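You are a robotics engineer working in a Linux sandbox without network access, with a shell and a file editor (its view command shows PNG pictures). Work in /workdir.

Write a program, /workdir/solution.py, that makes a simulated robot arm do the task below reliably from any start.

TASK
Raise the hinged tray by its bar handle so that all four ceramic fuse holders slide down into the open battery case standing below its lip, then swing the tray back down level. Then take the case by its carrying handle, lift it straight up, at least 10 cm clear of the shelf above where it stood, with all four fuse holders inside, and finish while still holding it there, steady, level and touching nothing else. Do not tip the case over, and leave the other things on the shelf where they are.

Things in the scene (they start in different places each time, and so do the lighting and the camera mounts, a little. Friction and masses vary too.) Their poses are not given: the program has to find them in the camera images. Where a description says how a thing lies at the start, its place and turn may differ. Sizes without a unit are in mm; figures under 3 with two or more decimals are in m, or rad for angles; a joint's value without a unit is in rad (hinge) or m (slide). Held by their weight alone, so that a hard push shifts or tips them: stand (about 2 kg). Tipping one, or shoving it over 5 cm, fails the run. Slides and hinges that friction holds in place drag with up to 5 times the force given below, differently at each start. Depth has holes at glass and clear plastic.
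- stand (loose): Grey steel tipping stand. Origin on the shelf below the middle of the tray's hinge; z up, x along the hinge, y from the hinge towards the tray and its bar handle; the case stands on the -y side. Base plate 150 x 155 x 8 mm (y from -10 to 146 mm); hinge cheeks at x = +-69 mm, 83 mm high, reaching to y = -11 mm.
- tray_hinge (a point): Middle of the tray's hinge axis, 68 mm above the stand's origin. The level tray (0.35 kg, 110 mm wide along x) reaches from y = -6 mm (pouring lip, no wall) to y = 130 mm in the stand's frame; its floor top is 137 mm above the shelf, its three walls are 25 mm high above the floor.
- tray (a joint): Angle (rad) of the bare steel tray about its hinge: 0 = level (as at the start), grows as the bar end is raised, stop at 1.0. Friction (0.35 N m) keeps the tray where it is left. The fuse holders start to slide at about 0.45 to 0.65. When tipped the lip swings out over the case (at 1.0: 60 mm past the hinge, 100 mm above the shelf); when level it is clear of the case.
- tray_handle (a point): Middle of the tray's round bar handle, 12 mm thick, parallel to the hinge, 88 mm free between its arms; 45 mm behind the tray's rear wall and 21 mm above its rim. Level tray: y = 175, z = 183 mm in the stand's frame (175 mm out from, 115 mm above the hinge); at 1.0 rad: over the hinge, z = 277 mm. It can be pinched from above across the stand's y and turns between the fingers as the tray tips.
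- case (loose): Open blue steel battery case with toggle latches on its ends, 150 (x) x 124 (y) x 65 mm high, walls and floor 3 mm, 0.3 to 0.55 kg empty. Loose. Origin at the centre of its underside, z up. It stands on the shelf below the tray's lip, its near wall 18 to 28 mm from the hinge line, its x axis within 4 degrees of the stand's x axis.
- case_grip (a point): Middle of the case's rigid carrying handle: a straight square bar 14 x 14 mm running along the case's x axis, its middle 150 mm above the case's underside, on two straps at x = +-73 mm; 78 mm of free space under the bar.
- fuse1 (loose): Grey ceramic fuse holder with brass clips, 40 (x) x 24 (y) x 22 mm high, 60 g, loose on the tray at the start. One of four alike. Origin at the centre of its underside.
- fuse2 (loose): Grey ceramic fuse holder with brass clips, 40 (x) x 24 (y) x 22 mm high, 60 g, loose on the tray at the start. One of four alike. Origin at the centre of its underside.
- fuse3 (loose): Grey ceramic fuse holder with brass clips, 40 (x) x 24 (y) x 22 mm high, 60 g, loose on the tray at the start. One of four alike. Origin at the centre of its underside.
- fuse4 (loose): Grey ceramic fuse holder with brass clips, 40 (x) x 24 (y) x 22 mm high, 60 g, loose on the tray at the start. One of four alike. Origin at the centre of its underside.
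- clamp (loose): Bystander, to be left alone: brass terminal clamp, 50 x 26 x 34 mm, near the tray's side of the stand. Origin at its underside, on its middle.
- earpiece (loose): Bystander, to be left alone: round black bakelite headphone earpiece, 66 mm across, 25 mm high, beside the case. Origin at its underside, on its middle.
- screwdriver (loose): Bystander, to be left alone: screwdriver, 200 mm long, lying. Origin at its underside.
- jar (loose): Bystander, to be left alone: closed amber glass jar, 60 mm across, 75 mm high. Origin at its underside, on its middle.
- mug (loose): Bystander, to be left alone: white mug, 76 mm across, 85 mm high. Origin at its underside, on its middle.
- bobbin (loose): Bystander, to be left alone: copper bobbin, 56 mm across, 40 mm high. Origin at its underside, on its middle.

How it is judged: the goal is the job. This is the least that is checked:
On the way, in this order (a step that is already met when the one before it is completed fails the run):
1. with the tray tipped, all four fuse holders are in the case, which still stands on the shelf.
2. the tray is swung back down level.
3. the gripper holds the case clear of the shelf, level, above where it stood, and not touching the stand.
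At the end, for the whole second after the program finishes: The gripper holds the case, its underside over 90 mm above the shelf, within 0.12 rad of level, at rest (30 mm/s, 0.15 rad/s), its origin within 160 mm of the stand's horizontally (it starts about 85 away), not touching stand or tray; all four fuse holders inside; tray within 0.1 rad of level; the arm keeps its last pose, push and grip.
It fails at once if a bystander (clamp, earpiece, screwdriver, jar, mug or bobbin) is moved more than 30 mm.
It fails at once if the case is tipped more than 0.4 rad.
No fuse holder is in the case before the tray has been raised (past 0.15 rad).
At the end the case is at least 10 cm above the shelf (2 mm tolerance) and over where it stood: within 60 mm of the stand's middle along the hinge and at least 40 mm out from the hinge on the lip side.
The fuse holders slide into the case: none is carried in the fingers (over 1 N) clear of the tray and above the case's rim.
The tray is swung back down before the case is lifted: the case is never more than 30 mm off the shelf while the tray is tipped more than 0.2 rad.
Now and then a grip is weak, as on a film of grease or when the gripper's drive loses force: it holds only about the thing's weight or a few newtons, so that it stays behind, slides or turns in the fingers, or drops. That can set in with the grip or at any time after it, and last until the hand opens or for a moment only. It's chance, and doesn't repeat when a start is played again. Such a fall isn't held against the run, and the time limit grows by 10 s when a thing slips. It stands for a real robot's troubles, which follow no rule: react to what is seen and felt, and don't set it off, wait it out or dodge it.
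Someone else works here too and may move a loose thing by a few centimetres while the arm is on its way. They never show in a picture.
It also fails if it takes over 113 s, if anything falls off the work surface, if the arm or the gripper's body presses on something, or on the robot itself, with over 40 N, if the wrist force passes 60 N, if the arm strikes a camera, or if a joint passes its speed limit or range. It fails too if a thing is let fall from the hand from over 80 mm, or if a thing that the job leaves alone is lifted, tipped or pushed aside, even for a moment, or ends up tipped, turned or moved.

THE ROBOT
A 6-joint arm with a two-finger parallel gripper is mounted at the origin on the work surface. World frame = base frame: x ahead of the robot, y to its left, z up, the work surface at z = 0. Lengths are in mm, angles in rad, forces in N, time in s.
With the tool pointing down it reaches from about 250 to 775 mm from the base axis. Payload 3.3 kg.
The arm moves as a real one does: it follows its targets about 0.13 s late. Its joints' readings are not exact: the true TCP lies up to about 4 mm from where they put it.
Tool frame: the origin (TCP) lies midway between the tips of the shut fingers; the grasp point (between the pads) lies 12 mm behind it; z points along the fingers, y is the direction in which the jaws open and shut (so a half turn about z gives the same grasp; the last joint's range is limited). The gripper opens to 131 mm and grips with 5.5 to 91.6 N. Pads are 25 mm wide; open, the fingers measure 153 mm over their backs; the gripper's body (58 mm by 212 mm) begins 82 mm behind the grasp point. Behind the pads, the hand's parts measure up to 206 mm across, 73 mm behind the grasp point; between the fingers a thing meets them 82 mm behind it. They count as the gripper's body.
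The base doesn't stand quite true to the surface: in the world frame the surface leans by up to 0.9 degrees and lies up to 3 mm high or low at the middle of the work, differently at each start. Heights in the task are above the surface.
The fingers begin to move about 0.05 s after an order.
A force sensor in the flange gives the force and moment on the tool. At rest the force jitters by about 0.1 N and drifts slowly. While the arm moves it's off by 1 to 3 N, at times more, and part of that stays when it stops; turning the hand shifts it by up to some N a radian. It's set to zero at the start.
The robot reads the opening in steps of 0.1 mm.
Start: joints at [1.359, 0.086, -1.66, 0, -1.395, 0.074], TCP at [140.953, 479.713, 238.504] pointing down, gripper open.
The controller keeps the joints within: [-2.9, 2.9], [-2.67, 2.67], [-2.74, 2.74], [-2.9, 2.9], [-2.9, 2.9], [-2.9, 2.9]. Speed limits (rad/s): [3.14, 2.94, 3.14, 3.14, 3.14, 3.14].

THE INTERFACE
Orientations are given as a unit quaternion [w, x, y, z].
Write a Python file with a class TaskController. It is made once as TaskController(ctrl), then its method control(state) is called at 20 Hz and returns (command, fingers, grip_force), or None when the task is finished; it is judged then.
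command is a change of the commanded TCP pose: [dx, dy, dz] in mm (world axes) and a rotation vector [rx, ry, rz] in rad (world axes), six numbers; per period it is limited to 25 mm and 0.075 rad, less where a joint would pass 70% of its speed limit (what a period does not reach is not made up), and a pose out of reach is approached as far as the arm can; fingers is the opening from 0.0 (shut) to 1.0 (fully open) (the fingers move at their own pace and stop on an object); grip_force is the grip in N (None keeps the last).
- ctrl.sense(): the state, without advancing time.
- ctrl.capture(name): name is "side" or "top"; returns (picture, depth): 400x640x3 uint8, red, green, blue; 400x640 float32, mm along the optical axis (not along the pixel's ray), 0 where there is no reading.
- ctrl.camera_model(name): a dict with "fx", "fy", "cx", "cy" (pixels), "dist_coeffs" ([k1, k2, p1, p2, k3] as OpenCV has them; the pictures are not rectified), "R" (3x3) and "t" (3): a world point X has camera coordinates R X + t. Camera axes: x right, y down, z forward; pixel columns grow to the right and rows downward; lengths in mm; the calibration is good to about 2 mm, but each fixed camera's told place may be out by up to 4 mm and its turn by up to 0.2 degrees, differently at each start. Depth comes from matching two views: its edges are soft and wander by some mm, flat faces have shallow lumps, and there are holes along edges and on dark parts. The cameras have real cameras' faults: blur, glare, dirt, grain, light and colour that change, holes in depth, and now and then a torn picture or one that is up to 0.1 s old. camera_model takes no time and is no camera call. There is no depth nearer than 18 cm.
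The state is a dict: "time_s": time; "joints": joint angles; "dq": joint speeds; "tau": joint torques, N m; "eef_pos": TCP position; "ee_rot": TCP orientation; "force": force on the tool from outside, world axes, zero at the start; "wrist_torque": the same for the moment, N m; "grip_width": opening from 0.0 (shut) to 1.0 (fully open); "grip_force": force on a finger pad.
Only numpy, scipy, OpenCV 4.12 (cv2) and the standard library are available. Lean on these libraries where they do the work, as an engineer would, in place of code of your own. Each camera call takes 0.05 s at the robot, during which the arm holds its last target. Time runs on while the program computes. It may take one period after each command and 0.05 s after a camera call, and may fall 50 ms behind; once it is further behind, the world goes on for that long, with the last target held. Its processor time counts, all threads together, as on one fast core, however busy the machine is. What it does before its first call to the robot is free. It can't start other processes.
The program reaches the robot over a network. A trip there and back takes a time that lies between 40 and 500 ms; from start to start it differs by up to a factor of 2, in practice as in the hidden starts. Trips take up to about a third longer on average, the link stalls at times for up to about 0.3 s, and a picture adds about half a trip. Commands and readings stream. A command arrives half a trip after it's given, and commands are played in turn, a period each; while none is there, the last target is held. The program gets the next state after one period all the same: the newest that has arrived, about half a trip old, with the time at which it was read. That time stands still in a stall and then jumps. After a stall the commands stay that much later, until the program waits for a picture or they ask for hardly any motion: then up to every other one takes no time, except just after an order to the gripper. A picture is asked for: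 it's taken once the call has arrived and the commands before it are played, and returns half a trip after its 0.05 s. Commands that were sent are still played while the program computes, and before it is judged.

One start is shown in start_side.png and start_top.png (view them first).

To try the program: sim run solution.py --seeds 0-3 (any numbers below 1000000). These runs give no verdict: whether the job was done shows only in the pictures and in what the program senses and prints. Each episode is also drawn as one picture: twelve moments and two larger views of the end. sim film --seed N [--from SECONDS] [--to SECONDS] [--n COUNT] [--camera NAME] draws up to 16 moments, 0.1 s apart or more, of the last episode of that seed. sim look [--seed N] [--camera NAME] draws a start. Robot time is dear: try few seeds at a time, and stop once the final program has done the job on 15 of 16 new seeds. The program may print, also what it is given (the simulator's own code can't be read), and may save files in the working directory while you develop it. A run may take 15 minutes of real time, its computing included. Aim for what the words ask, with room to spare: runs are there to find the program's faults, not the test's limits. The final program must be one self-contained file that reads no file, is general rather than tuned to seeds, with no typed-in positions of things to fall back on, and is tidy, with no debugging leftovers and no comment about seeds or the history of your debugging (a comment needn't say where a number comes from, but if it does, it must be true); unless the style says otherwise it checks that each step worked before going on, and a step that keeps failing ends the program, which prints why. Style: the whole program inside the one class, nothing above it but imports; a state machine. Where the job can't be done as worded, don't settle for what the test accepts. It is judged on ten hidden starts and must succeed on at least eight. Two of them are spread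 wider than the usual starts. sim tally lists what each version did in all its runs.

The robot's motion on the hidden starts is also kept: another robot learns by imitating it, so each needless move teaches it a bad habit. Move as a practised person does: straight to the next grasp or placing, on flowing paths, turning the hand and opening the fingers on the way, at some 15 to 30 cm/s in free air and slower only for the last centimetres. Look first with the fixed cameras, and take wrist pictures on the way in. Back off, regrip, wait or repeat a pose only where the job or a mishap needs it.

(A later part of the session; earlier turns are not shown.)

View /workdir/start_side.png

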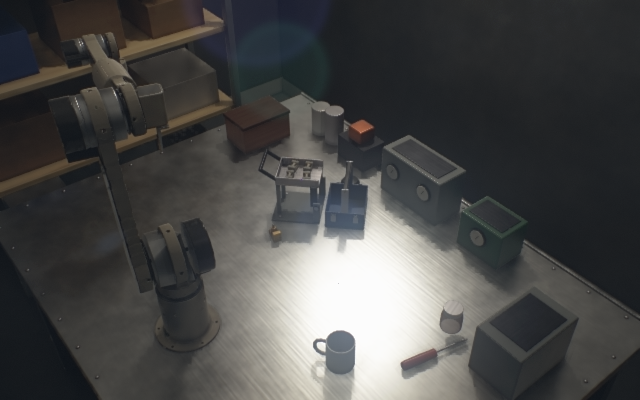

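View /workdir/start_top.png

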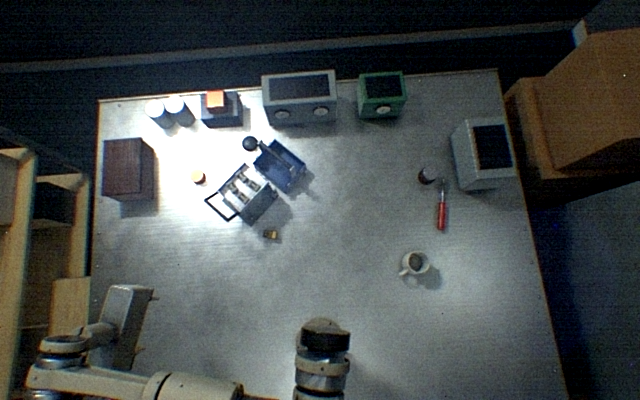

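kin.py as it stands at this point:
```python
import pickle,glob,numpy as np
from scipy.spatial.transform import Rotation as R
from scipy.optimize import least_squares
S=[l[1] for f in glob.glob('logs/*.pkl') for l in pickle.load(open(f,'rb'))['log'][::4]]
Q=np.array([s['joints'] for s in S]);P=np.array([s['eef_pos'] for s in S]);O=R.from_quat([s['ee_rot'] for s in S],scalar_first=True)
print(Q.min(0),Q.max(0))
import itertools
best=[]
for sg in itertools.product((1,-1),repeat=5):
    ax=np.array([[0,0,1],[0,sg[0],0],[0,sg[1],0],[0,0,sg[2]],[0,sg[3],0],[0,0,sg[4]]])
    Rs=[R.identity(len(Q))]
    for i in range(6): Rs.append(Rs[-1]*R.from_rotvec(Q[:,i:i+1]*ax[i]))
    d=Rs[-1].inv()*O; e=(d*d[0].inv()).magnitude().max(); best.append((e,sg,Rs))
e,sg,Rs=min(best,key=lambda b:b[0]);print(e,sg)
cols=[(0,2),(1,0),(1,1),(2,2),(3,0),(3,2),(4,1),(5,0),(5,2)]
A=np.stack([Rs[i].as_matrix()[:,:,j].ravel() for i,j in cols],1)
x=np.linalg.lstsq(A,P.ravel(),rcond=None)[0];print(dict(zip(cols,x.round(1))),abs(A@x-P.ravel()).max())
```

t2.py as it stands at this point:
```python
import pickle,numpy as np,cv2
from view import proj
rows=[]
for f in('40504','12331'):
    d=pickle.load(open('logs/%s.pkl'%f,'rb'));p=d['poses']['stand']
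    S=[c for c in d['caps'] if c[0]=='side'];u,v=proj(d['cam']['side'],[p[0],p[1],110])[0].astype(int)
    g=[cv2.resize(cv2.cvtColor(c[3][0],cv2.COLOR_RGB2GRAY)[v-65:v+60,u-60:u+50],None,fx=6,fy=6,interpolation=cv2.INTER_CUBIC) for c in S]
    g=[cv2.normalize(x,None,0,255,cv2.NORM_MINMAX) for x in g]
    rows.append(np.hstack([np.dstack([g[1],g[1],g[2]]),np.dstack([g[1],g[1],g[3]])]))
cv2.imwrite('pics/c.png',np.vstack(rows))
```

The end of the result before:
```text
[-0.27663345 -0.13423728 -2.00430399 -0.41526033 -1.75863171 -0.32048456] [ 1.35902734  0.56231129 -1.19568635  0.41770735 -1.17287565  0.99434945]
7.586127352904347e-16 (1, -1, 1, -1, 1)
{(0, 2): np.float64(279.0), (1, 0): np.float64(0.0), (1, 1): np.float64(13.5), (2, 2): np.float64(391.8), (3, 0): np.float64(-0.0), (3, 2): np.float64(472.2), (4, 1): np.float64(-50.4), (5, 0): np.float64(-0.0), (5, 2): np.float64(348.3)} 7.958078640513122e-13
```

```bash
cd /workdir; cat > solution.py <<'E'
import cv2
import numpy as np
from scipy.interpolate import BSpline
from scipy.spatial.transform import Rotation


class TaskController:
    """Pours the fuse holders from the tray into the case, then lifts the case.

    A state machine: each state is a generator that yields one command per period and
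    returns the name of the next state.

        survey -> approach_tray -> grip_tray -> pour -> lower_tray -> release_tray
               -> approach_case -> grip_case -> lift_case -> hold_case -> done

    Mishaps go through let_go_of_tray, set_case_down and replace_case.

    Planning is done in the shelf's frame (the world frame, leant to lie on the shelf).
    A thing's pose is (x, y, yaw, extra): extra is the tray's angle for the stand and the
    height off the shelf for the case. A hand pose is (x, y, z, yaw, tilt).
    """

    PERIOD = 0.05
    TIME_LIMIT = 108.0
    MAX_VISITS = 5

    # Arm and gripper.
    FULL_OPENING = 131.0
    SHOULDER = np.array([0.0, 0.0, 279.0])
    WRIST_TO_TCP = 348.0
    WRIST_REACH = 825.0
    OPENING = 56.0
    FIRM_GRIP = 85.0
    LIGHT_GRIP = 10.0
    FORCE_LIMIT = 32.0

    # The job.
    HINGE = np.array([0.0, 0.0, 68.0])
    TRAY_BAR = np.array([0.0, 175.0, 183.0])
    CASE_BAR = np.array([0.0, 0.0, 150.0])
    CASE_OUT = 85.0
    TRAY_BITE = 16.0
    CASE_BITE = 20.0
    HOVER = 40.0
    POUR_ANGLE = 0.86
    STEEP_ANGLE = 0.95
    LEVEL_ANGLE = 0.05
    LIFT = 130.0

    # Shapes in each part's own frame, the tray level. Edges and rods are mirrored in x.
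    PARTS = {"stand": ("base", "tray"), "case": ("case",)}
    BOXES = {
        "base": [(-75, 75, -10, 146, 0, 8)],
        "tray": [(-55, 55, -6, 130, 134, 137), (-55, -52, -6, 130, 137, 162),
                 (52, 55, -6, 130, 137, 162), (-55, 55, 127, 130, 137, 162)],
        "case": [(-75, 75, -62, -59, 0, 65), (-75, 75, 59, 62, 0, 65), (-75, -72, -62, 62, 0, 65),
                 (72, 75, -62, 62, 0, 65), (-75, 75, -5, 5, 145, 155),
                 (-75, -71, -11, 11, 65, 157), (71, 75, -11, 11, 65, 157)],
    }
    EDGES = {
        "base": [((75, -10, 2), (75, 146, 2)), ((0, 146, 8), (75, 146, 8))],
        "tray": [((55, -6, 162), (55, 130, 162)), ((55, -6, 134), (55, 130, 134)),
                 ((52, -6, 137), (52, 127, 137)), ((0, 130, 162), (55, 130, 162)),
                 ((0, 127, 137), (52, 127, 137)), ((0, -6, 136), (55, -6, 136))],
        "case": [((0, -62, 65), (75, -62, 65)), ((0, 62, 65), (75, 62, 65)),
                 ((75, -62, 65), (75, 62, 65)), ((0, -62, 0), (75, -62, 0)),
                 ((0, 62, 0), (75, 62, 0)), ((75, -62, 0), (75, 62, 0)),
                 ((75, -62, 0), (75, -62, 65)), ((75, 62, 0), (75, 62, 65)),
                 ((73, -11, 70), (73, -11, 150)), ((73, 11, 70), (73, 11, 150))],
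    }
    RODS = {
        "base": [((45, 120, 15), (45, 120, 125), 6)],
        "tray": [((0, 175, 183), (44, 175, 183), 5.5), ((50, 134, 158), (50, 170, 180), 5)],
        "case": [((0, 0, 150), (68, 0, 150), 8)],
    }
    # Horizontal cuts (height, tolerance, rectangles). A rectangle's weight is positive where
    # the thing is solid, negative where there is air; later rectangles cover earlier ones.
    CUTS = {
        "stand": [(147, 22, [(-78, 78, -30, 130, -1), (-63, 63, -14, 130, 0),
                             (-53, 53, -4, 128, 1), (-36, 36, 139, 160, -2)]),
                  (180, 16, [(-70, 70, 186, 200, -1), (-52, 52, 168, 182, 2)])],
        "case": [(150, 22, [(-100, 100, -40, 40, -0.5), (-84, 84, -15, 15, 0), (-76, 76, -7, 7, 3)]),
                 (50, 28, [(-100, 100, -87, 66, -0.5), (-84, 84, -71, 71, 0),
                           (-77, 77, -64, 64, 1), (-68, 68, -55, 55, 0)])],
    }
    CASE_BAR_CUT = (150, 22, [(-75, 75, -125, -45, -0.5), (-70, 70, -97, -73, 2)])
    GOOD_FIT = 0.33
    FUSE_LUMP = 9.0

    def __init__(self, ctrl):
        self.ctrl = ctrl
        self.cameras = {name: self.make_camera(name) for name in ("top", "side")}
        self.reading = ctrl.sense()
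        self.target = np.array(self.reading["eef_pos"], float)
        self.attitude = Rotation.from_quat(self.reading["ee_rot"], scalar_first=True)
        self.opening, self.grip = self.FULL_OPENING, self.FIRM_GRIP
        self.force_zero = np.zeros(3)
        self.poses = {}
        self.pour_angle = self.POUR_ANGLE
        self.tray_touched = self.poured = False
        self.visits = {}
        self.phase = "survey"
        self.routine = self.survey()

    def control(self, state):
        self.reading = state
        while self.phase not in ("done", "failed"):
            if state["time_s"] > self.TIME_LIMIT:
                self.phase = self.fail("out of time")
                break
            try:
                return next(self.routine)
            except StopIteration as end:
                self.enter(end.value)
        return None

    def enter(self, phase):
        self.visits[phase] = self.visits.get(phase, 0) + 1
        if self.visits[phase] > self.MAX_VISITS:
            phase = self.fail(f"{phase} was tried {self.MAX_VISITS} times")
        self.phase = phase
        if phase not in ("done", "failed"):
            self.routine = getattr(self, phase)()

    def say(self, text):
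        print(f"{self.reading['time_s']:5.1f} s {self.phase}: {text}")

    def fail(self, reason):
        self.say("giving up, " + reason)
        return "failed"

    # ------------------------------------------------------------------ states

    def survey(self):
        """Find the shelf, the stand and the case with both cameras."""
        top, side = self.look("top"), self.look("side")
        _, rough = self.match_depth(top, self.CUTS["stand"] + [self.CASE_BAR_CUT],
                                    np.array([400.0, 0, 0, 0]), 500, np.arange(-np.pi, np.pi, 0.13), 7)
        guess = {"stand": rough,
                 "case": np.array([*self.place(rough, [0, -self.CASE_OUT, 0])[:2], rough[2], 0])}
        found = []
        for view in (top, side):
            for thing in guess:
                guess[thing] = self.locate(view, thing, guess)
                if guess[thing] is None:
                    self.say(f"the {view['name']} camera does not show the {thing}")
                    yield self.command()
                    return "survey"
            found.append(dict(guess))
        if any(self.apart(found[0][thing], found[1][thing]) > 28 for thing in guess):
            self.say("the cameras disagree")
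            yield self.command()
            return "survey"

        # Merge the two estimates, and shift each camera so that it agrees with the result.
        self.poses = {thing: 0.65 * found[0][thing] + 0.35 * found[1][thing] for thing in guess}
        for view, seen in zip((top, side), found):
            view["cam"]["eye"][:2] += np.mean([self.poses[t][:2] - seen[t][:2] for t in seen], 0)
        plane = 0.65 * top["cam"]["plane"] + 0.35 * side["cam"]["plane"]
        self.shelf_lean, self.shelf_origin = self.lean_of(plane), np.array([0, 0, plane[2]])

        x_axis = self.attitude.apply([1, 0, 0])
        self.hand = np.array([*self.shelf_lean.inv().apply(self.target - self.shelf_origin),
                              np.arctan2(x_axis[1], x_axis[0]), 0])
        self.leftover = (self.attitude * self.hand_attitude(self.hand).inv()).as_rotvec()
        self.choose_tray_grasp()
        self.say(f"stand at {self.describe('stand')}, case at {self.describe('case')}")
        return "approach_tray"

    def approach_tray(self):
        """Stop just short of the bar and check that nothing has been moved meanwhile."""
        self.opening = self.OPENING
        hover = self.tray_hand(-self.HOVER)
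        yield from self.glide(self.route_to(hover), 280)
        view = self.look("side")
        self.force_zero = self.reading["force"]
        stand = self.locate(view, "stand", self.poses)
        if stand is None:
            self.say("the stand is not to be seen")
            return "approach_tray"
        shift = self.apart(stand, self.poses["stand"])
        if shift > 5:
            self.poses["stand"] = stand
            self.say(f"the stand is now at {self.describe('stand')}")
        if shift > 10:
            return "approach_tray"
        if not self.poured:
            case = self.locate(view, "case", self.poses)
            if case is not None and self.apart(case, self.poses["case"]) > 6:
                self.poses["case"] = case
                self.say(f"the case is now at {self.describe('case')}")
            if self.poses["stand"][3] < 0.15 and not self.case_under_lip():
                self.say("the case is not under the lip")
                return "approach_case"
        return "grip_tray"

    def grip_tray(self):
        self.tray_touched = True
        arrived = yield from self.glide([self.tray_hand(-self.HOVER / 2), self.tray_hand(self.TRAY_BITE)],
                                        130, self.unobstructed)
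        if not (arrived and (yield from self.pinch())):
            self.say("no hold on the bar")
            return "let_go_of_tray"
        self.trim = 0.0
        return "lower_tray" if self.poured else "pour"

    def pour(self):
        if not (yield from self.swing(self.pour_angle)):
            return "let_go_of_tray"
        yield from self.pause(0.2)
        view = self.look("side")
        if not self.holding_firmly():
            return "let_go_of_tray"
        lump = self.tray_lump(view)
        self.say(f"tray at {self.pour_angle:.2f} rad, highest lump on it {lump:.0f} mm")
        if lump > self.FUSE_LUMP and self.pour_angle < self.STEEP_ANGLE:
            self.pour_angle = self.STEEP_ANGLE
            return "pour"
        self.poured = True
        return "lower_tray"

    def lower_tray(self):
        return "release_tray" if (yield from self.swing(0.0)) else "let_go_of_tray"

    def release_tray(self):
        """Let go, and check from above that the tray is level and empty and the case filled."""
        yield from self.pause(0.15)
        self.opening = self.OPENING
        yield from self.pause(0.1)
        for _ in range(2):
            view = self.look("top")
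            for thing in self.poses:
                pose = self.locate(view, thing, self.poses)
                if pose is not None:
                    self.poses[thing] = pose
            angle, lump, load = self.poses["stand"][3], self.tray_lump(view), self.case_lump(view)
            if angle < self.LEVEL_ANGLE and lump < self.FUSE_LUMP < load:
                break
        self.say(f"tray at {angle:.2f} rad, highest lump on it {lump:.0f} mm, in the case {load:.0f} mm")
        if lump > self.FUSE_LUMP:
            self.poured, self.pour_angle = False, self.STEEP_ANGLE
            return "grip_tray"
        if angle >= self.LEVEL_ANGLE:
            return "approach_tray"
        if load < self.FUSE_LUMP / 2:
            return self.fail("the fuse holders have left the tray but are not in the case")
        return "approach_case"

    def let_go_of_tray(self):
        """After a bad grip: back off and see where the tray was left."""
        self.say(f"letting go (opening {self.width():.1f} mm, force {self.push():.0f} N)")
        self.opening = self.OPENING
        yield from self.pause(0.25)
        yield from self.glide([self.backed_off(self.hand, self.TRAY_BITE + self.HOVER)], 150)
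        stand = self.locate(self.look("side"), "stand", self.poses)
        if stand is not None:
            self.poses["stand"] = stand
            self.say(f"the tray is at {stand[3]:.2f} rad")
        return "approach_tray"

    def approach_case(self):
        """Stop just above the handle and check where the case stands now."""
        self.opening = self.OPENING
        yield from self.glide(self.route_to(self.case_hand(-self.HOVER)), 260)
        view = self.look("side")
        self.force_zero = self.reading["force"]
        case = self.locate(view, "case", self.poses)
        if case is None:
            self.say("the case is not to be seen")
            return "approach_case"
        shift = self.apart(case, self.poses["case"])
        if shift > 6:
            self.poses["case"] = case
            self.say(f"the case is now at {self.describe('case')}")
        else:
            self.poses["case"] = (self.poses["case"] + case) / 2
        return "approach_case" if shift > 12 else "grip_case"

    def grip_case(self):
        self.case_grasp = self.case_hand(self.CASE_BITE)
        arrived = yield from self.glide([self.case_hand(-self.HOVER / 2), self.case_grasp],
                                        130, self.unobstructed)
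        if not arrived:
            self.say("the fingers met something")
            return "approach_case"
        self.opening, self.grip = 0.0, self.FIRM_GRIP
        yield from self.pause(0.3)
        view = self.look("side")
        if not (yield from self.pinch()):
            self.say("no hold on the handle")
            yield from self.open_hand()
            return "approach_case"
        _, self.poses["case"] = self.refine(view, "case", self.poses)
        return "lift_case" if self.poured else "replace_case"

    def lift_case(self):
        """Straight up, giving the lip a few mm more room if the case stands close to it."""
        room = max(0.0, self.case_offset()[1] + self.CASE_OUT + 3)
        rise = self.turn(self.poses["stand"][2]) @ [0, -room, self.LIFT]
        self.lifted = self.poses["case"] + [rise[0], rise[1], 0, rise[2]]
        path = [self.hand + [rise[0], rise[1], rise[2] * share, 0, 0] for share in (0.4, 1)]
        return "hold_case" if (yield from self.glide(path, 150, self.holding_firmly)) else "set_case_down"

    def hold_case(self):
        """Finish once the case is seen where the hand should have it, and is not creeping."""
        yield from self.pause(0.3)
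        before = self.lifted
        for _ in range(4):
            fit, seen = self.refine(self.look("side"), "case", {**self.poses, "case": self.lifted})
            if not self.holding_firmly():
                break
            slip, creep = (np.linalg.norm(seen[:2] - pose[:2]) for pose in (self.lifted, before))
            weight = self.force_zero[2] - self.reading["force"][2]
            self.say(f"case {self.LIFT:.0f} mm up, seen {slip:.1f} mm off, weighing {weight:.1f} N")
            if fit > self.GOOD_FIT and slip < 9 and creep < 2.5:
                self.say("the job is done")
                return "done"
            before = seen
        return "set_case_down"

    def set_case_down(self):
        """After a slip: put the case back if it is still in the fingers, then grip anew."""
        self.say(f"the case has slipped (opening {self.width():.1f} mm, force {self.push():.0f} N)")
        if self.width() > 5:
            yield from self.put_down(self.case_grasp)
        yield from self.open_hand()
        return "approach_case"

    def replace_case(self):
        """Someone has moved the case: bring it back under the lip by the shortest way."""
        stand, case = self.poses["stand"], self.poses["case"]
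        x, y, yaw = self.case_offset()
        spot = self.place(stand, [np.clip(x, -12, 12), np.clip(y, -95, -88), 0])
        move = np.array([spot[0] - case[0], spot[1] - case[1], 0, np.clip(yaw, -0.06, 0.06) - yaw, 0])
        up = np.array([0, 0, 10.0, 0, 0])
        yield from self.glide([self.hand + up, self.hand + up + move], 100, self.holding_firmly)
        yield from self.put_down(self.case_grasp + move)
        yield from self.open_hand()
        self.poses["case"] = case + move[[0, 1, 3, 2]]
        return "approach_tray"

    # ------------------------------------------------------------------ motion

    def command(self, hand=None):
        """One period's command: on to the given hand pose, or stay."""
        change = np.zeros(6)
        if hand is not None:
            self.hand = hand
            self.leftover *= 0.85
            target = self.shelf_lean.apply(hand[:3]) + self.shelf_origin
            attitude = Rotation.from_rotvec(self.leftover) * self.hand_attitude(hand)
            change = np.append(target - self.target, (attitude * self.attitude.inv()).as_rotvec())
            self.target, self.attitude = target, attitude
        return change, self.opening / self.FULL_OPENING, self.grip

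    def hand_attitude(self, hand):
        return self.shelf_lean * Rotation.from_euler("ZX", [hand[3], np.pi + hand[4]])

    def pause(self, seconds):
        for _ in range(round(seconds / self.PERIOD)):
            yield self.command()

    def progress(self, cruise_time, ramp_time):
        """Shares of a move done after each period, easing in and out."""
        cruise = np.ones(max(1, int(np.ceil(cruise_time / self.PERIOD))))
        speed = np.convolve(cruise, np.hanning(round(ramp_time / self.PERIOD) + 2)[1:-1])
        return np.cumsum(speed) / speed.sum()

    def glide(self, waypoints, speed, check=None):
        """Follow a smooth curve past the waypoints to the last; False if the check stops it."""
        points = np.array([self.hand, *waypoints])
        degree = min(2, len(points) - 1)
        knots = np.r_[[0] * degree, np.linspace(0, 1, len(points) - degree + 1), [1] * degree]
        curve = BSpline(knots, points, degree)(np.linspace(0, 1, 200))
        steps = np.diff(curve, axis=0)
        times = np.maximum(np.linalg.norm(steps[:, :3], axis=1) / speed,
                           np.linalg.norm(steps[:, 3:], axis=1) / 1.2)
        clock = np.append(0, np.cumsum(times))
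        if clock[-1] < 1e-3:
            return True
        for share in self.progress(clock[-1], 0.3 + speed / 900):
            if check and not check():
                return False
            yield self.command(np.array([np.interp(share * clock[-1], clock, c) for c in curve.T]))
        return True

    def route_to(self, hover):
        """Waypoints that draw the fingers off a bar, pass over both handles and come down on hover."""
        if np.linalg.norm(hover[:3] - self.hand[:3]) < 25:
            return [hover]
        stand = self.poses["stand"]
        bars = (self.part_to_shelf("tray", stand, self.TRAY_BAR), self.place(self.poses["case"], self.CASE_BAR))
        if min(np.linalg.norm(self.hand[:3] - bar) for bar in bars) < self.HOVER - 5:
            route = [self.backed_off(self.hand, 75)]
        else:
            route = []
        last = (route or [self.hand])[-1]
        if np.linalg.norm(hover[:2] - last[:2]) > 60:
            middle = (last + hover) / 2
            middle[2] = max(middle[2] + 25, 245)
            route += [middle, self.backed_off(hover, 30)]
        return route + [hover]

    def swing(self, goal):
        """Swing the tray with the hand turning along, so that the pads carry the hinge's drag."""
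        start = self.poses["stand"][3]
        for share in self.progress(abs(goal - start) / 0.52, 0.7):
            if not self.holding_firmly():
                return False
            angle = start + (goal - start) * share
            self.poses["stand"][3] = angle
            # With the tray steep, a height error would lift or press the stand: yield to it.
            steep = np.clip((angle - 0.2) / 0.4, 0, 1)
            press = self.reading["force"][2] - self.force_zero[2]
            excess = press - np.clip(press, -5, 8)
            self.trim = np.clip(self.trim + 0.15 * steep * excess * self.PERIOD, -5, 5)
            # A light grip lets the bar slide in the pads when the tray meets its rest.
            self.grip = self.LIGHT_GRIP if goal == 0 and angle < 0.13 else self.FIRM_GRIP
            yield self.command(self.tray_hand(self.TRAY_BITE) + [0, 0, (self.trim - 1.2) * steep, 0, 0])
        return True

    def pinch(self):
        """Close the fingers; True once they hold a bar."""
        self.opening, self.grip = 0.0, self.FIRM_GRIP
        for _ in range(50):
            if self.width() < 5:
                return False
            if self.width() < 17 and self.reading["grip_force"] > self.FIRM_GRIP / 2:
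                return True
            yield self.command()
        return False

    def open_hand(self):
        self.opening = self.OPENING
        yield from self.pause(0.25)

    def put_down(self, hand):
        """Lower the case, the last bit so lightly held that it can slide up in the pads."""
        if self.hand[2] > hand[2] + 25:
            yield from self.glide([hand + [0, 0, 22, 0, 0]], 170)
        self.grip = self.LIGHT_GRIP
        yield from self.glide([hand], 60)

    def width(self):
        return self.reading["grip_width"] * self.FULL_OPENING

    def push(self):
        return np.linalg.norm(self.reading["force"] - self.force_zero)

    def unobstructed(self):
        return self.push() < self.FORCE_LIMIT / 2

    def holding_firmly(self):
        return 7 < self.width() < 18 and self.push() < self.FORCE_LIMIT

    # ------------------------------------------------------------------ grasps

    def choose_tray_grasp(self):
        """Pick the half turn that is quickest to reach, and the lean that keeps the swing in reach."""
        stand = self.poses["stand"]
        bar = self.place(stand, self.TRAY_BAR)
        joints = self.reading["joints"]
        base_turn = np.arctan2(bar[1], bar[0]) - np.arctan2(self.hand[1], self.hand[0])

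        def effort(half_turns):
            hand_turn = stand[2] + half_turns * np.pi - self.hand[3]
            last_joint = joints[5] + base_turn - hand_turn
            return max(abs(hand_turn), abs(base_turn - hand_turn)) + 10 * (abs(last_joint) > 2.2)

        self.half_turns = min(range(-2, 3), key=effort)

        def overreach(lean):
            hands = [self.tray_hand(bite, angle, lean)
                     for bite, angle in ((-self.HOVER - 30, 0), (0, 0), (0, self.STEEP_ANGLE))]
            wrists = np.array([self.backed_off(hand, self.WRIST_TO_TCP)[:3] for hand in hands])
            return max(0.0, np.linalg.norm(wrists - self.SHOULDER, axis=1).max() - self.WRIST_REACH)

        self.lean = min(np.arange(0, 0.61, 0.05), key=lambda lean: overreach(lean) + abs(lean - 0.4))

    def tray_hand(self, bite, angle=None, lean=None):
        """Hand pose with the fingertips bite mm past the middle of the tray's bar."""
        stand = self.poses["stand"].copy()
        stand[3] = stand[3] if angle is None else angle
        tilt = (stand[3] - (self.lean if lean is None else lean)) * (-1) ** self.half_turns
        bar = self.part_to_shelf("tray", stand, self.TRAY_BAR)
        return self.backed_off(np.array([*bar, stand[2] + self.half_turns * np.pi, tilt]), -bite)

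    def case_hand(self, bite):
        """Hand pose with the fingertips bite mm below the middle of the case's handle."""
        x, y, yaw, _ = self.poses["case"]
        return np.array([x, y, self.CASE_BAR[2] - bite, yaw + self.half_turns * np.pi, 0])

    def backed_off(self, hand, distance):
        back = self.turn(hand[3]) @ [0, -np.sin(hand[4]), np.cos(hand[4])]
        return hand + np.append(distance * back, [0, 0])

    def case_offset(self):
        """The case's x, y and yaw in the stand's frame."""
        stand, case = self.poses["stand"], self.poses["case"]
        x, y, _ = self.unplace(stand, [case[0], case[1], 0])
        return x, y, case[2] - stand[2]

    def case_under_lip(self):
        x, y, yaw = self.case_offset()
        return abs(x) < 22 and y - 50 * abs(yaw) > -107

    # ------------------------------------------------------------------ frames

    @staticmethod
    def turn(yaw):
        c, s = np.cos(yaw), np.sin(yaw)
        return np.array([[c, -s, 0], [s, c, 0], [0, 0, 1.0]])

    @staticmethod
    def lean_of(plane):
        return Rotation.from_rotvec([plane[1], -plane[0], 0])

    def place(self, pose, points):
        return np.asarray(points, float) @ self.turn(pose[2]).T + [pose[0], pose[1], 0]

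    def unplace(self, pose, points):
        return (np.asarray(points, float) - [pose[0], pose[1], 0]) @ self.turn(pose[2])

    def part_frame(self, part, pose):
        R, origin = self.turn(pose[2]), np.array([pose[0], pose[1], pose[3] if part == "case" else 0])
        if part == "tray":
            R = R @ Rotation.from_rotvec([pose[3], 0, 0]).as_matrix()
            origin = origin + self.HINGE - R @ self.HINGE
        return R, origin

    def part_to_shelf(self, part, pose, points):
        R, origin = self.part_frame(part, pose)
        return points @ R.T + origin

    def shelf_to_part(self, part, pose, points):
        R, origin = self.part_frame(part, pose)
        return (points - origin) @ R

    @staticmethod
    def apart(a, b):
        """About how far, in mm, the thing's extremities differ between two poses."""
        return np.linalg.norm((a - b) * [1, 1, 110, 200])

    def describe(self, thing):
        x, y, yaw, _ = self.poses[thing]
        return f"({x:.0f}, {y:.0f}) mm, {yaw:.2f} rad"

    # ------------------------------------------------------------------ vision

    def make_camera(self, name):
        model = self.ctrl.camera_model(name)
        K = np.array([[model["fx"], 0, model["cx"]], [0, model["fy"], model["cy"]], [0, 0, 1.0]])
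        dist = np.asarray(model["dist_coeffs"], float)
        pixels = np.dstack(np.meshgrid(np.arange(640.0), np.arange(400.0)))
        flat = cv2.undistortPoints(pixels.reshape(-1, 1, 2), K, dist).reshape(400, 640, 2)
        R, t = np.asarray(model["R"], float), np.asarray(model["t"], float)
        rays = np.dstack([flat, np.ones((400, 640))]) @ R
        return {"K": K, "dist": dist, "R": R, "eye": -R.T @ t, "rays": rays}

    def fit_shelf(self, cam, depth):
        """Fit the shelf's plane as this camera sees it, and move the camera into that frame."""
        depth = depth[::2, ::2]
        points = (cam["rays"][::2, ::2] * depth[..., None] + cam["eye"])[depth > 0]
        reach = np.hypot(points[:, 0], points[:, 1])
        points = points[(abs(points[:, 2]) < 30) & (reach > 200) & (reach < 780) & (points[:, 0] > 100)]
        A = np.c_[points[:, :2], np.ones(len(points))]
        keep = np.ones(len(points), bool)
        for band in (14, 9, 7, 7):
            plane = np.linalg.lstsq(A[keep], points[keep, 2], rcond=None)[0]
            keep = abs(points[:, 2] - A @ plane) < band
        lean = self.lean_of(plane).as_matrix()
        cam.update(plane=plane, R=cam["R"] @ lean, rays=cam["rays"] @ lean,
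                   eye=(cam["eye"] - [0, 0, plane[2]]) @ lean)

    def look(self, name):
        """A picture with each pixel's height above the shelf (NaN where there is no depth)."""
        picture, depth = self.ctrl.capture(name)
        self.reading = self.ctrl.sense()
        cam = self.cameras[name]
        if "plane" not in cam:
            self.fit_shelf(cam, depth)
        height = np.where(depth > 0, cam["rays"][..., 2] * depth + cam["eye"][2], np.nan).astype(np.float32)
        return {"name": name, "cam": cam, "picture": picture.astype(np.float32), "height": height,
                "nearby": cv2.dilate(np.nan_to_num(height), np.ones((5, 5), np.uint8))}

    @staticmethod
    def project(cam, points):
        local = (points - cam["eye"]) @ cam["R"].T
        flat = local[..., :2] / local[..., 2:]
        r2 = (flat ** 2).sum(-1, keepdims=True)
        k1, k2, _, _, k3 = cam["dist"]
        return flat * (1 + r2 * (k1 + r2 * (k2 + r2 * k3))) * np.diag(cam["K"])[:2] + cam["K"][:2, 2]

    @staticmethod
    def sample(image, pixels, mode=cv2.INTER_NEAREST):
        return cv2.remap(image, pixels.astype(np.float32), None, mode, borderMode=cv2.BORDER_REPLICATE)

    def locate(self, view, thing, poses):
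        """The thing's pose near where it is believed to be, or None if the picture fits no pose."""
        known = poses[thing]
        if thing == "stand" and self.tray_touched:
            angle = self.tray_angle(view, known)
            if angle > 0.1:
                starts = [np.append(known[:3], min(1.0, angle + change)) for change in np.arange(-0.09, 0.1, 0.03)]
                fit, pose = max((self.refine(view, thing, {**poses, thing: s}) for s in starts), key=lambda f: f[0])
                return pose if fit > self.GOOD_FIT else None
            known = np.append(known[:3], angle)
        _, rough = self.match_depth(view, self.CUTS[thing], known, 66, known[2] + np.arange(-0.4, 0.41, 0.05), 3)
        fit, pose = max((self.refine(view, thing, {**poses, thing: s}) for s in (known, rough)), key=lambda f: f[0])
        return pose if fit > self.GOOD_FIT else None

    def match_depth(self, view, cuts, near, span, yaws, cell):
        """Slide and turn the thing's cuts over the height picture; the best (score, pose)."""
        rects = np.array([rect[:4] for _, _, cut in cuts for rect in cut])
        low, high = rects[:, ::2].min(0), rects[:, 1::2].max(0)
        middle = np.append((low + high) / 2, 0)
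        half, more = int(np.hypot(*(high - low)) / 2 / cell) + 1, int(span / cell)
        axis = np.arange(-half - more, half + more + 1) * float(cell)
        grid = np.dstack(np.meshgrid(axis, axis))
        anchor = self.place(near, middle)[:2]
        x, y = np.moveaxis(grid[more:-more, more:-more] + middle[:2], -1, 0)
        layers = []
        for z, band, cut in cuts:
            points = np.dstack([grid + anchor, np.full(grid.shape[:2], z)])
            above = self.sample(view["height"], self.project(view["cam"], points)) - z
            solid = (abs(above) < band).astype(np.float32) - (above < -band - 8)
            mask = np.zeros(x.shape, np.float32)
            for x0, x1, y0, y1, weight in cut:
                cover = np.clip(np.min([x - x0, x1 - x, y - y0, y1 - y], 0) / cell + 0.5, 0, 1)
                mask += (weight - mask) * cover
            layers.append((solid, mask))
        matches = []
        for yaw in yaws:
            spin = cv2.getRotationMatrix2D((half, half), -np.degrees(yaw), 1)
            score = sum(cv2.matchTemplate(solid, cv2.warpAffine(mask, spin, mask.shape), cv2.TM_CCORR)
                        for solid, mask in layers)
            _, peak, _, where = cv2.minMaxLoc(score)
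            spot = anchor + (np.array(where) - more) * cell - (self.turn(yaw) @ middle)[:2]
            matches.append((peak, np.array([*spot, yaw, near[3]])))
        return max(matches, key=lambda match: match[0])

    def refine(self, view, thing, poses):
        _, pose = self.match_edges(view, thing, poses, 13.0, 0.1)
        return self.match_edges(view, thing, {**poses, thing: pose}, 4.0, 0.03)

    def edge_pieces(self, part, pose, eye):
        """The part's edges and its rods' outlines, cut into pieces of six points."""
        eye = self.shelf_to_part(part, pose, eye)
        lines = []
        for mirror in ([1.0, 1, 1], [-1.0, 1, 1]):
            lines += list(np.array(self.EDGES[part]) * mirror)
            for a, b, radius in self.RODS[part]:
                rod = np.array([a, b]) * mirror
                across = np.cross(rod[1] - rod[0], eye - rod[0])
                across *= radius / np.linalg.norm(across)
                lines += [rod + across, rod - across]
        pieces = []
        for a, b in lines:
            count = round(np.linalg.norm(b - a) / 22)
            share = (np.arange(count * 6) + 0.5) / (count * 6)
            pieces.append((a + share[:, None] * (b - a)).reshape(count, 6, 3))
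        return self.part_to_shelf(part, pose, np.concatenate(pieces))

    def hidden(self, points, eye, poses):
        """Which points the stand or the case hides from the eye."""
        blocked = np.zeros(len(points), bool)
        for thing, pose in poses.items():
            for part in self.PARTS[thing]:
                start = self.shelf_to_part(part, pose, points)
                ray = self.shelf_to_part(part, pose, eye) - start + 1e-6
                boxes = np.array(self.BOXES[part], float).reshape(-1, 3, 2) + [0.5, -0.5]
                cuts = (boxes[None] - start[:, None, :, None]) / ray[:, None, :, None]
                enter, leave = cuts.min(3).max(2), cuts.max(3).min(2)
                blocked |= ((enter < leave) & (enter > 0) & (leave > 0.002)).any(1)
        return blocked

    def match_edges(self, view, thing, poses, span, twist):
        """Shift and turn the thing until its edges lie on the picture's; (fit, pose)."""
        cam, pose = view["cam"], poses[thing]
        pieces = np.concatenate([self.edge_pieces(part, pose, cam["eye"]) for part in self.PARTS[thing]])
        middles, pixels = pieces.mean(1), self.project(cam, pieces)
        behind_arm = self.sample(view["nearby"], pixels).max(1) > np.maximum(middles[:, 2] + 50, 210)
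        shown = ~behind_arm & ~self.hidden(middles, cam["eye"], poses)
        if shown.sum() < 12:
            return 0.0, pose
        middles, pixels = middles[shown], pixels[shown]

        # Contrast across each piece, in quarter pixels up to 10 pixels to either side.
        along = pixels[:, -1] - pixels[:, 0]
        normal = along[:, ::-1] * [1, -1] / np.linalg.norm(along, axis=1, keepdims=True)
        offsets = np.arange(-42, 43) / 4
        comb = pixels[:, :, None] + offsets[:, None] * normal[:, None, None]
        colour = self.sample(view["picture"], comb.reshape(-1, len(offsets), 2), cv2.INTER_CUBIC)
        colour = colour.reshape(len(pixels), 6, -1, 3).mean(1)
        contrast = np.linalg.norm(colour[:, 4:] - colour[:, :-4], axis=2)
        contrast /= contrast.max(1, keepdims=True) + 10

        # Score a grid of small moves, each piece's motion in the picture taken as linear.
        pivot, here = middles.mean(0), self.project(cam, middles)
        moves = [np.array([1.0, 0, 0]), np.array([0, 1.0, 0]), np.cross([0, 0, 1], middles - pivot) / 100]
        gain = np.array([((self.project(cam, middles + move) - here) * normal).sum(1) for move in moves])
        shifts = np.linspace(-span, span, 21)
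        trials = np.stack(np.meshgrid(shifts, shifts, np.linspace(-twist, twist, 17) * 100), -1).reshape(-1, 3)
        index = np.clip(np.rint(trials @ gain * 4).astype(int) + 40, 0, 80)
        score = contrast[np.arange(len(contrast)), index].mean(1)
        weight = np.exp((score - score.max()) / 0.008)
        dx, dy, dyaw = weight @ trials / weight.sum() * [1, 1, 0.01]
        spot = pivot + self.turn(dyaw) @ ([pose[0], pose[1], 0] - pivot) + [dx, dy, 0]
        return score.max(), np.array([spot[0], spot[1], pose[2] + dyaw, pose[3]])

    def relief(self, view, part, pose, xs, ys, floor):
        """Heights seen above a part's floor on a grid over it, and the grid on the shelf."""
        cam = view["cam"]
        grid = np.dstack([*np.meshgrid(xs, ys), np.full((len(ys), len(xs)), floor)])
        points = self.part_to_shelf(part, pose, grid)
        seen = self.sample(view["height"], self.project(cam, points))
        share = (seen - points[..., 2]) / (cam["eye"][2] - points[..., 2])
        return share * (self.shelf_to_part(part, pose, cam["eye"])[2] - floor), points

    def tray_angle(self, view, stand):
        """The angle at which the tray's floor lies best on the height picture."""
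        angles = np.arange(0, 1.01, 0.02)
        scores = []
        for angle in angles:
            above, _ = self.relief(view, "tray", np.append(stand[:3], angle),
                                   np.arange(-36, 37, 6), np.arange(10, 117, 6), 137)
            clear = np.nan_to_num(above - np.clip(above, 0, 0 if self.poured else 8), nan=99)
            scores.append(np.exp(-(clear / 8) ** 2).mean())
        return angles[np.argmax(scores)]

    def lump(self, view, part, thing, xs, ys, floor, tallest):
        """Height of the tallest fuse-sized lump seen on a part's floor."""
        above, points = self.relief(view, part, self.poses[thing], xs, ys, floor)
        covered = self.hidden(points.reshape(-1, 3), view["cam"]["eye"], self.poses).reshape(above.shape)
        covered = cv2.dilate((covered | (above > tallest)).astype(np.uint8), np.ones((5, 5), np.uint8)) > 0
        valid = ~covered & np.isfinite(above)
        share = cv2.blur(valid.astype(float), (5, 5), borderType=cv2.BORDER_CONSTANT)
        total = cv2.blur(np.where(valid, above, 0), (5, 5), borderType=cv2.BORDER_CONSTANT)
        smooth = total[share > 0.7] / share[share > 0.7]
        return smooth.max() - np.percentile(smooth, 20) if len(smooth) > 10 else np.nan

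    def tray_lump(self, view):
        return self.lump(view, "tray", "stand", np.arange(-40, 41, 4), np.arange(4, 113, 4), 137, 32)

    def case_lump(self, view):
        return self.lump(view, "case", "case", np.arange(-64, 65, 4), np.arange(-54, 55, 4), 3, 62)
E
cat > t3.py <<'E'
from solution import *
import pickle,glob,time,sys
np.set_printoptions(precision=3,suppress=True,linewidth=200)
class C:
    def __init__(s,d): s.d=d;s.i=0
    def camera_model(s,n): return s.d['cam'][n]
    def sense(s): return s.d['log'][0][1]
    def capture(s,n):
        c=s.d['caps'][s.i];s.i+=1;assert c[0]==n;return c[3]
tiles=[]
def draw(T,v,P):
    u,w=T.project(v['cam'],T.place(P['stand'],[0,10,130])).astype(int)
    im=cv2.resize((v['picture'][w-65:w+65,u-65:u+65,::-1]**.5*15.9).astype(np.uint8),None,fx=4.5,fy=4.5,interpolation=cv2.INTER_CUBIC)
    for k in P:
      for part in T.PARTS[k]:
        e=T.edge_pieces(part,P[k],v['cam']['eye']).reshape(-1,3);e=e[~T.hidden(e,v['cam']['eye'],P)]
        for q in T.project(v['cam'],e): cv2.circle(im,tuple(((q-[u-65,w-65]+.5)*4.5).astype(int)),1,(0,0,255),-1)
    return im
if __name__=='__main__':
  for f in sorted(glob.glob('logs/*.pkl')):
    d=pickle.load(open(f,'rb'));c=C(d);T=TaskController(c);print(f);t=time.process_time()
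    try: next(T.routine)
    except StopIteration as e: print(e.value,T.lean,T.half_turns,time.process_time()-t)
    c.i=0
    for n,ph,st,_ in d['caps']:
        v=T.look(n);T.tray_touched=ph not in('survey','approach');T.poured=T.tray_touched;t=time.process_time()
        if ph=='lift': 
            P=dict(T.poses);P['case']=P['case']+[0,0,0,130];print('lift',T.refine(v,'case',P),P['case']);continue
        for k in T.poses: 
            p=T.locate(v,k,T.poses)
            if p is not None:T.poses[k]=p
        t=time.process_time()-t
        print(ph,n,[(round(T.refine(v,k,T.poses)[0],2),T.poses[k]) for k in T.poses],'ang %.2f lump %.1f case %.1f t %.2f'%(T.tray_angle(v,T.poses['stand']),T.tray_lump(v),T.case_lump(v),t))
        if ph in('approach','raise','release'):tiles.append(draw(T,v,T.poses))
    T.tray_touched=False;c.i=0;v=T.look('top');h=cv2.medianBlur(np.nan_to_num(v['height']),5);X=v['cam']['rays'][...,0]*(h-v['cam']['eye'][2])/v['cam']['rays'][...,2]+v['cam']['eye'][0];Y=v['cam']['rays'][...,1]*(h-v['cam']['eye'][2])/v['cam']['rays'][...,2]+v['cam']['eye'][1]
    print('clutter',[int(h[(X>700)&(X<1000)&(abs(Y-y)<50)].max()) for y in range(-400,701,100)], h[(X>400)&(X<700)&(Y>480)&(Y<700)].max())
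  cv2.imwrite('pics/c.png',np.vstack([np.hstack(tiles[i:i+3]) for i in range(0,len(tiles),3)]))
E
OMP_NUM_THREADS=1 python3 t3.py | sed 's/np.float32//g;s/array//g'
```

View /workdir/pics/c.png

```text
logs/12331.pkl
  0.0 s survey: stand at (464, 166) mm, 0.15 rad, case at (473, 81) mm, 0.15 rad
approach_tray 0.4 0 0.508422455
survey top [((0.54), ([463.014, 166.456,   0.144,   0.   ])), ((0.57), ([473.835,  80.282,   0.142,   0.   ]))] ang 0.02 lump 16.6 case 5.3 t 0.17
survey side [((0.49), ([464.926, 165.397,   0.15 ,   0.   ])), ((0.52), ([472.335,  81.375,   0.157,   0.   ]))] ang 0.06 lump 13.8 case 9.0 t 0.18
approach side [((0.49), ([465.092, 165.432,   0.146,   0.   ])), ((0.54), ([472.073,  81.122,   0.155,   0.   ]))] ang 0.08 lump 13.0 case 7.9 t 0.18
raise side [((0.51), ([466.446, 159.576,   0.134,   0.79 ])), ((0.53), ([472.648,  76.005,   0.155,   0.   ]))] ang 0.78 lump 12.9 case 25.4 t 0.23
release top [((0.47), ([466.798, 165.611,   0.153,   0.   ])), ((0.59), ([474.77 ,  75.207,   0.125,   0.   ]))] ang 0.00 lump 3.3 case 19.4 t 0.18
across side [((0.5), ([465.275, 165.112,   0.151,   0.   ])), ((0.56), ([472.827,  76.055,   0.154,   0.   ]))] ang 0.00 lump 4.8 case 19.2 t 0.19
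lift ((0.49720225), ([473.845,  79.376,   0.154, 130.   ])) [472.827  76.055   0.154 130.   ]
clutter [133, 136, 133, 173, 175, 174, 89, 142, 130, 129, 115, 114] 116.944954
logs/40504.pkl
  0.0 s survey: stand at (446, -52) mm, -0.59 rad, case at (403, -121) mm, -0.59 rad
approach_tray 0.4 0 0.4759268790000002
survey top [((0.46), ([446.337, -52.466,  -0.591,   0.   ])), ((0.56), ([ 402.134, -120.525,   -0.582,    0.   ]))] ang 0.04 lump 15.4 case 7.4 t 0.17
survey side [((0.43), ([445.197, -52.19 ,  -0.583,   0.   ])), ((0.51), ([ 403.625, -120.932,   -0.616,    0.   ]))] ang 0.06 lump 11.3 case 16.5 t 0.17
approach side [((0.43), ([445.291, -52.209,  -0.581,   0.   ])), ((0.51), ([ 403.556, -120.766,   -0.613,    0.   ]))] ang 0.08 lump 14.9 case 6.0 t 0.17
raise side [((0.51), ([436.984, -62.792,  -0.6  ,   0.81 ])), ((0.45), ([ 402.171, -123.299,   -0.631,    0.   ]))] ang 0.76 lump 9.7 case 38.1 t 0.20
release top [((0.42), ([451.845, -51.166,  -0.582,   0.   ])), ((0.55), ([ 399.81 , -124.013,   -0.577,    0.   ]))] ang 0.02 lump 4.2 case 40.1 t 0.17
across side [((0.39), ([445.694, -57.685,  -0.588,   0.06 ])), ((0.49), ([ 402.188, -124.554,   -0.624,    0.   ]))] ang 0.04 lump 6.9 case 44.8 t 0.17
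lift ((0.46130332), ([ 400.617, -124.739,   -0.598,  130.   ])) [ 402.188 -124.554   -0.624  130.   ]
clutter [132, 134, 134, 176, 175, 175, 90, 141, 131, 134, 116, 116] 117.056
logs/65759.pkl
  0.0 s survey: stand at (595, -43) mm, 0.11 rad, case at (611, -124) mm, 0.07 rad
approach_tray 0.4 0 0.48520280999999965
survey top [((0.52), ([594.21 , -42.264,   0.103,   0.   ])), ((0.47), ([ 611.816, -124.82 ,    0.07 ,    0.   ]))] ang 0.04 lump 17.6 case 10.7 t 0.18
survey side [((0.53), ([597.129, -43.22 ,   0.125,   0.   ])), ((0.49), ([ 609.348, -123.758,    0.078,    0.   ]))] ang 0.10 lump 17.6 case 19.7 t 0.18
approach side [((0.51), ([595.951, -43.395,   0.12 ,   0.   ])), ((0.47), ([ 608.752, -124.031,    0.079,    0.   ]))] ang 0.06 lump 19.6 case 12.2 t 0.18
raise side [((0.5), ([597.333, -51.744,   0.144,   0.79 ])), ((0.46), ([ 609.302, -129.387,    0.081,    0.   ]))] ang 0.78 lump 5.6 case 49.3 t 0.24
release top [((0.49), ([599.465, -40.349,   0.127,   0.   ])), ((0.5), ([ 610.221, -130.671,    0.057,    0.   ]))] ang 0.02 lump 6.9 case 34.7 t 0.18
across side [((0.58), ([597.17 , -40.877,   0.14 ,   0.04 ])), ((0.47), ([ 608.943, -129.236,    0.076,    0.   ]))] ang 0.02 lump 10.0 case 46.2 t 0.19
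lift ((0.47934166), ([ 609.216, -126.94 ,    0.08 ,  130.   ])) [ 608.943 -129.236    0.076  130.   ]
clutter [133, 135, 134, 173, 175, 174, 90, 140, 131, 129, 115, 114] 116.44164
```

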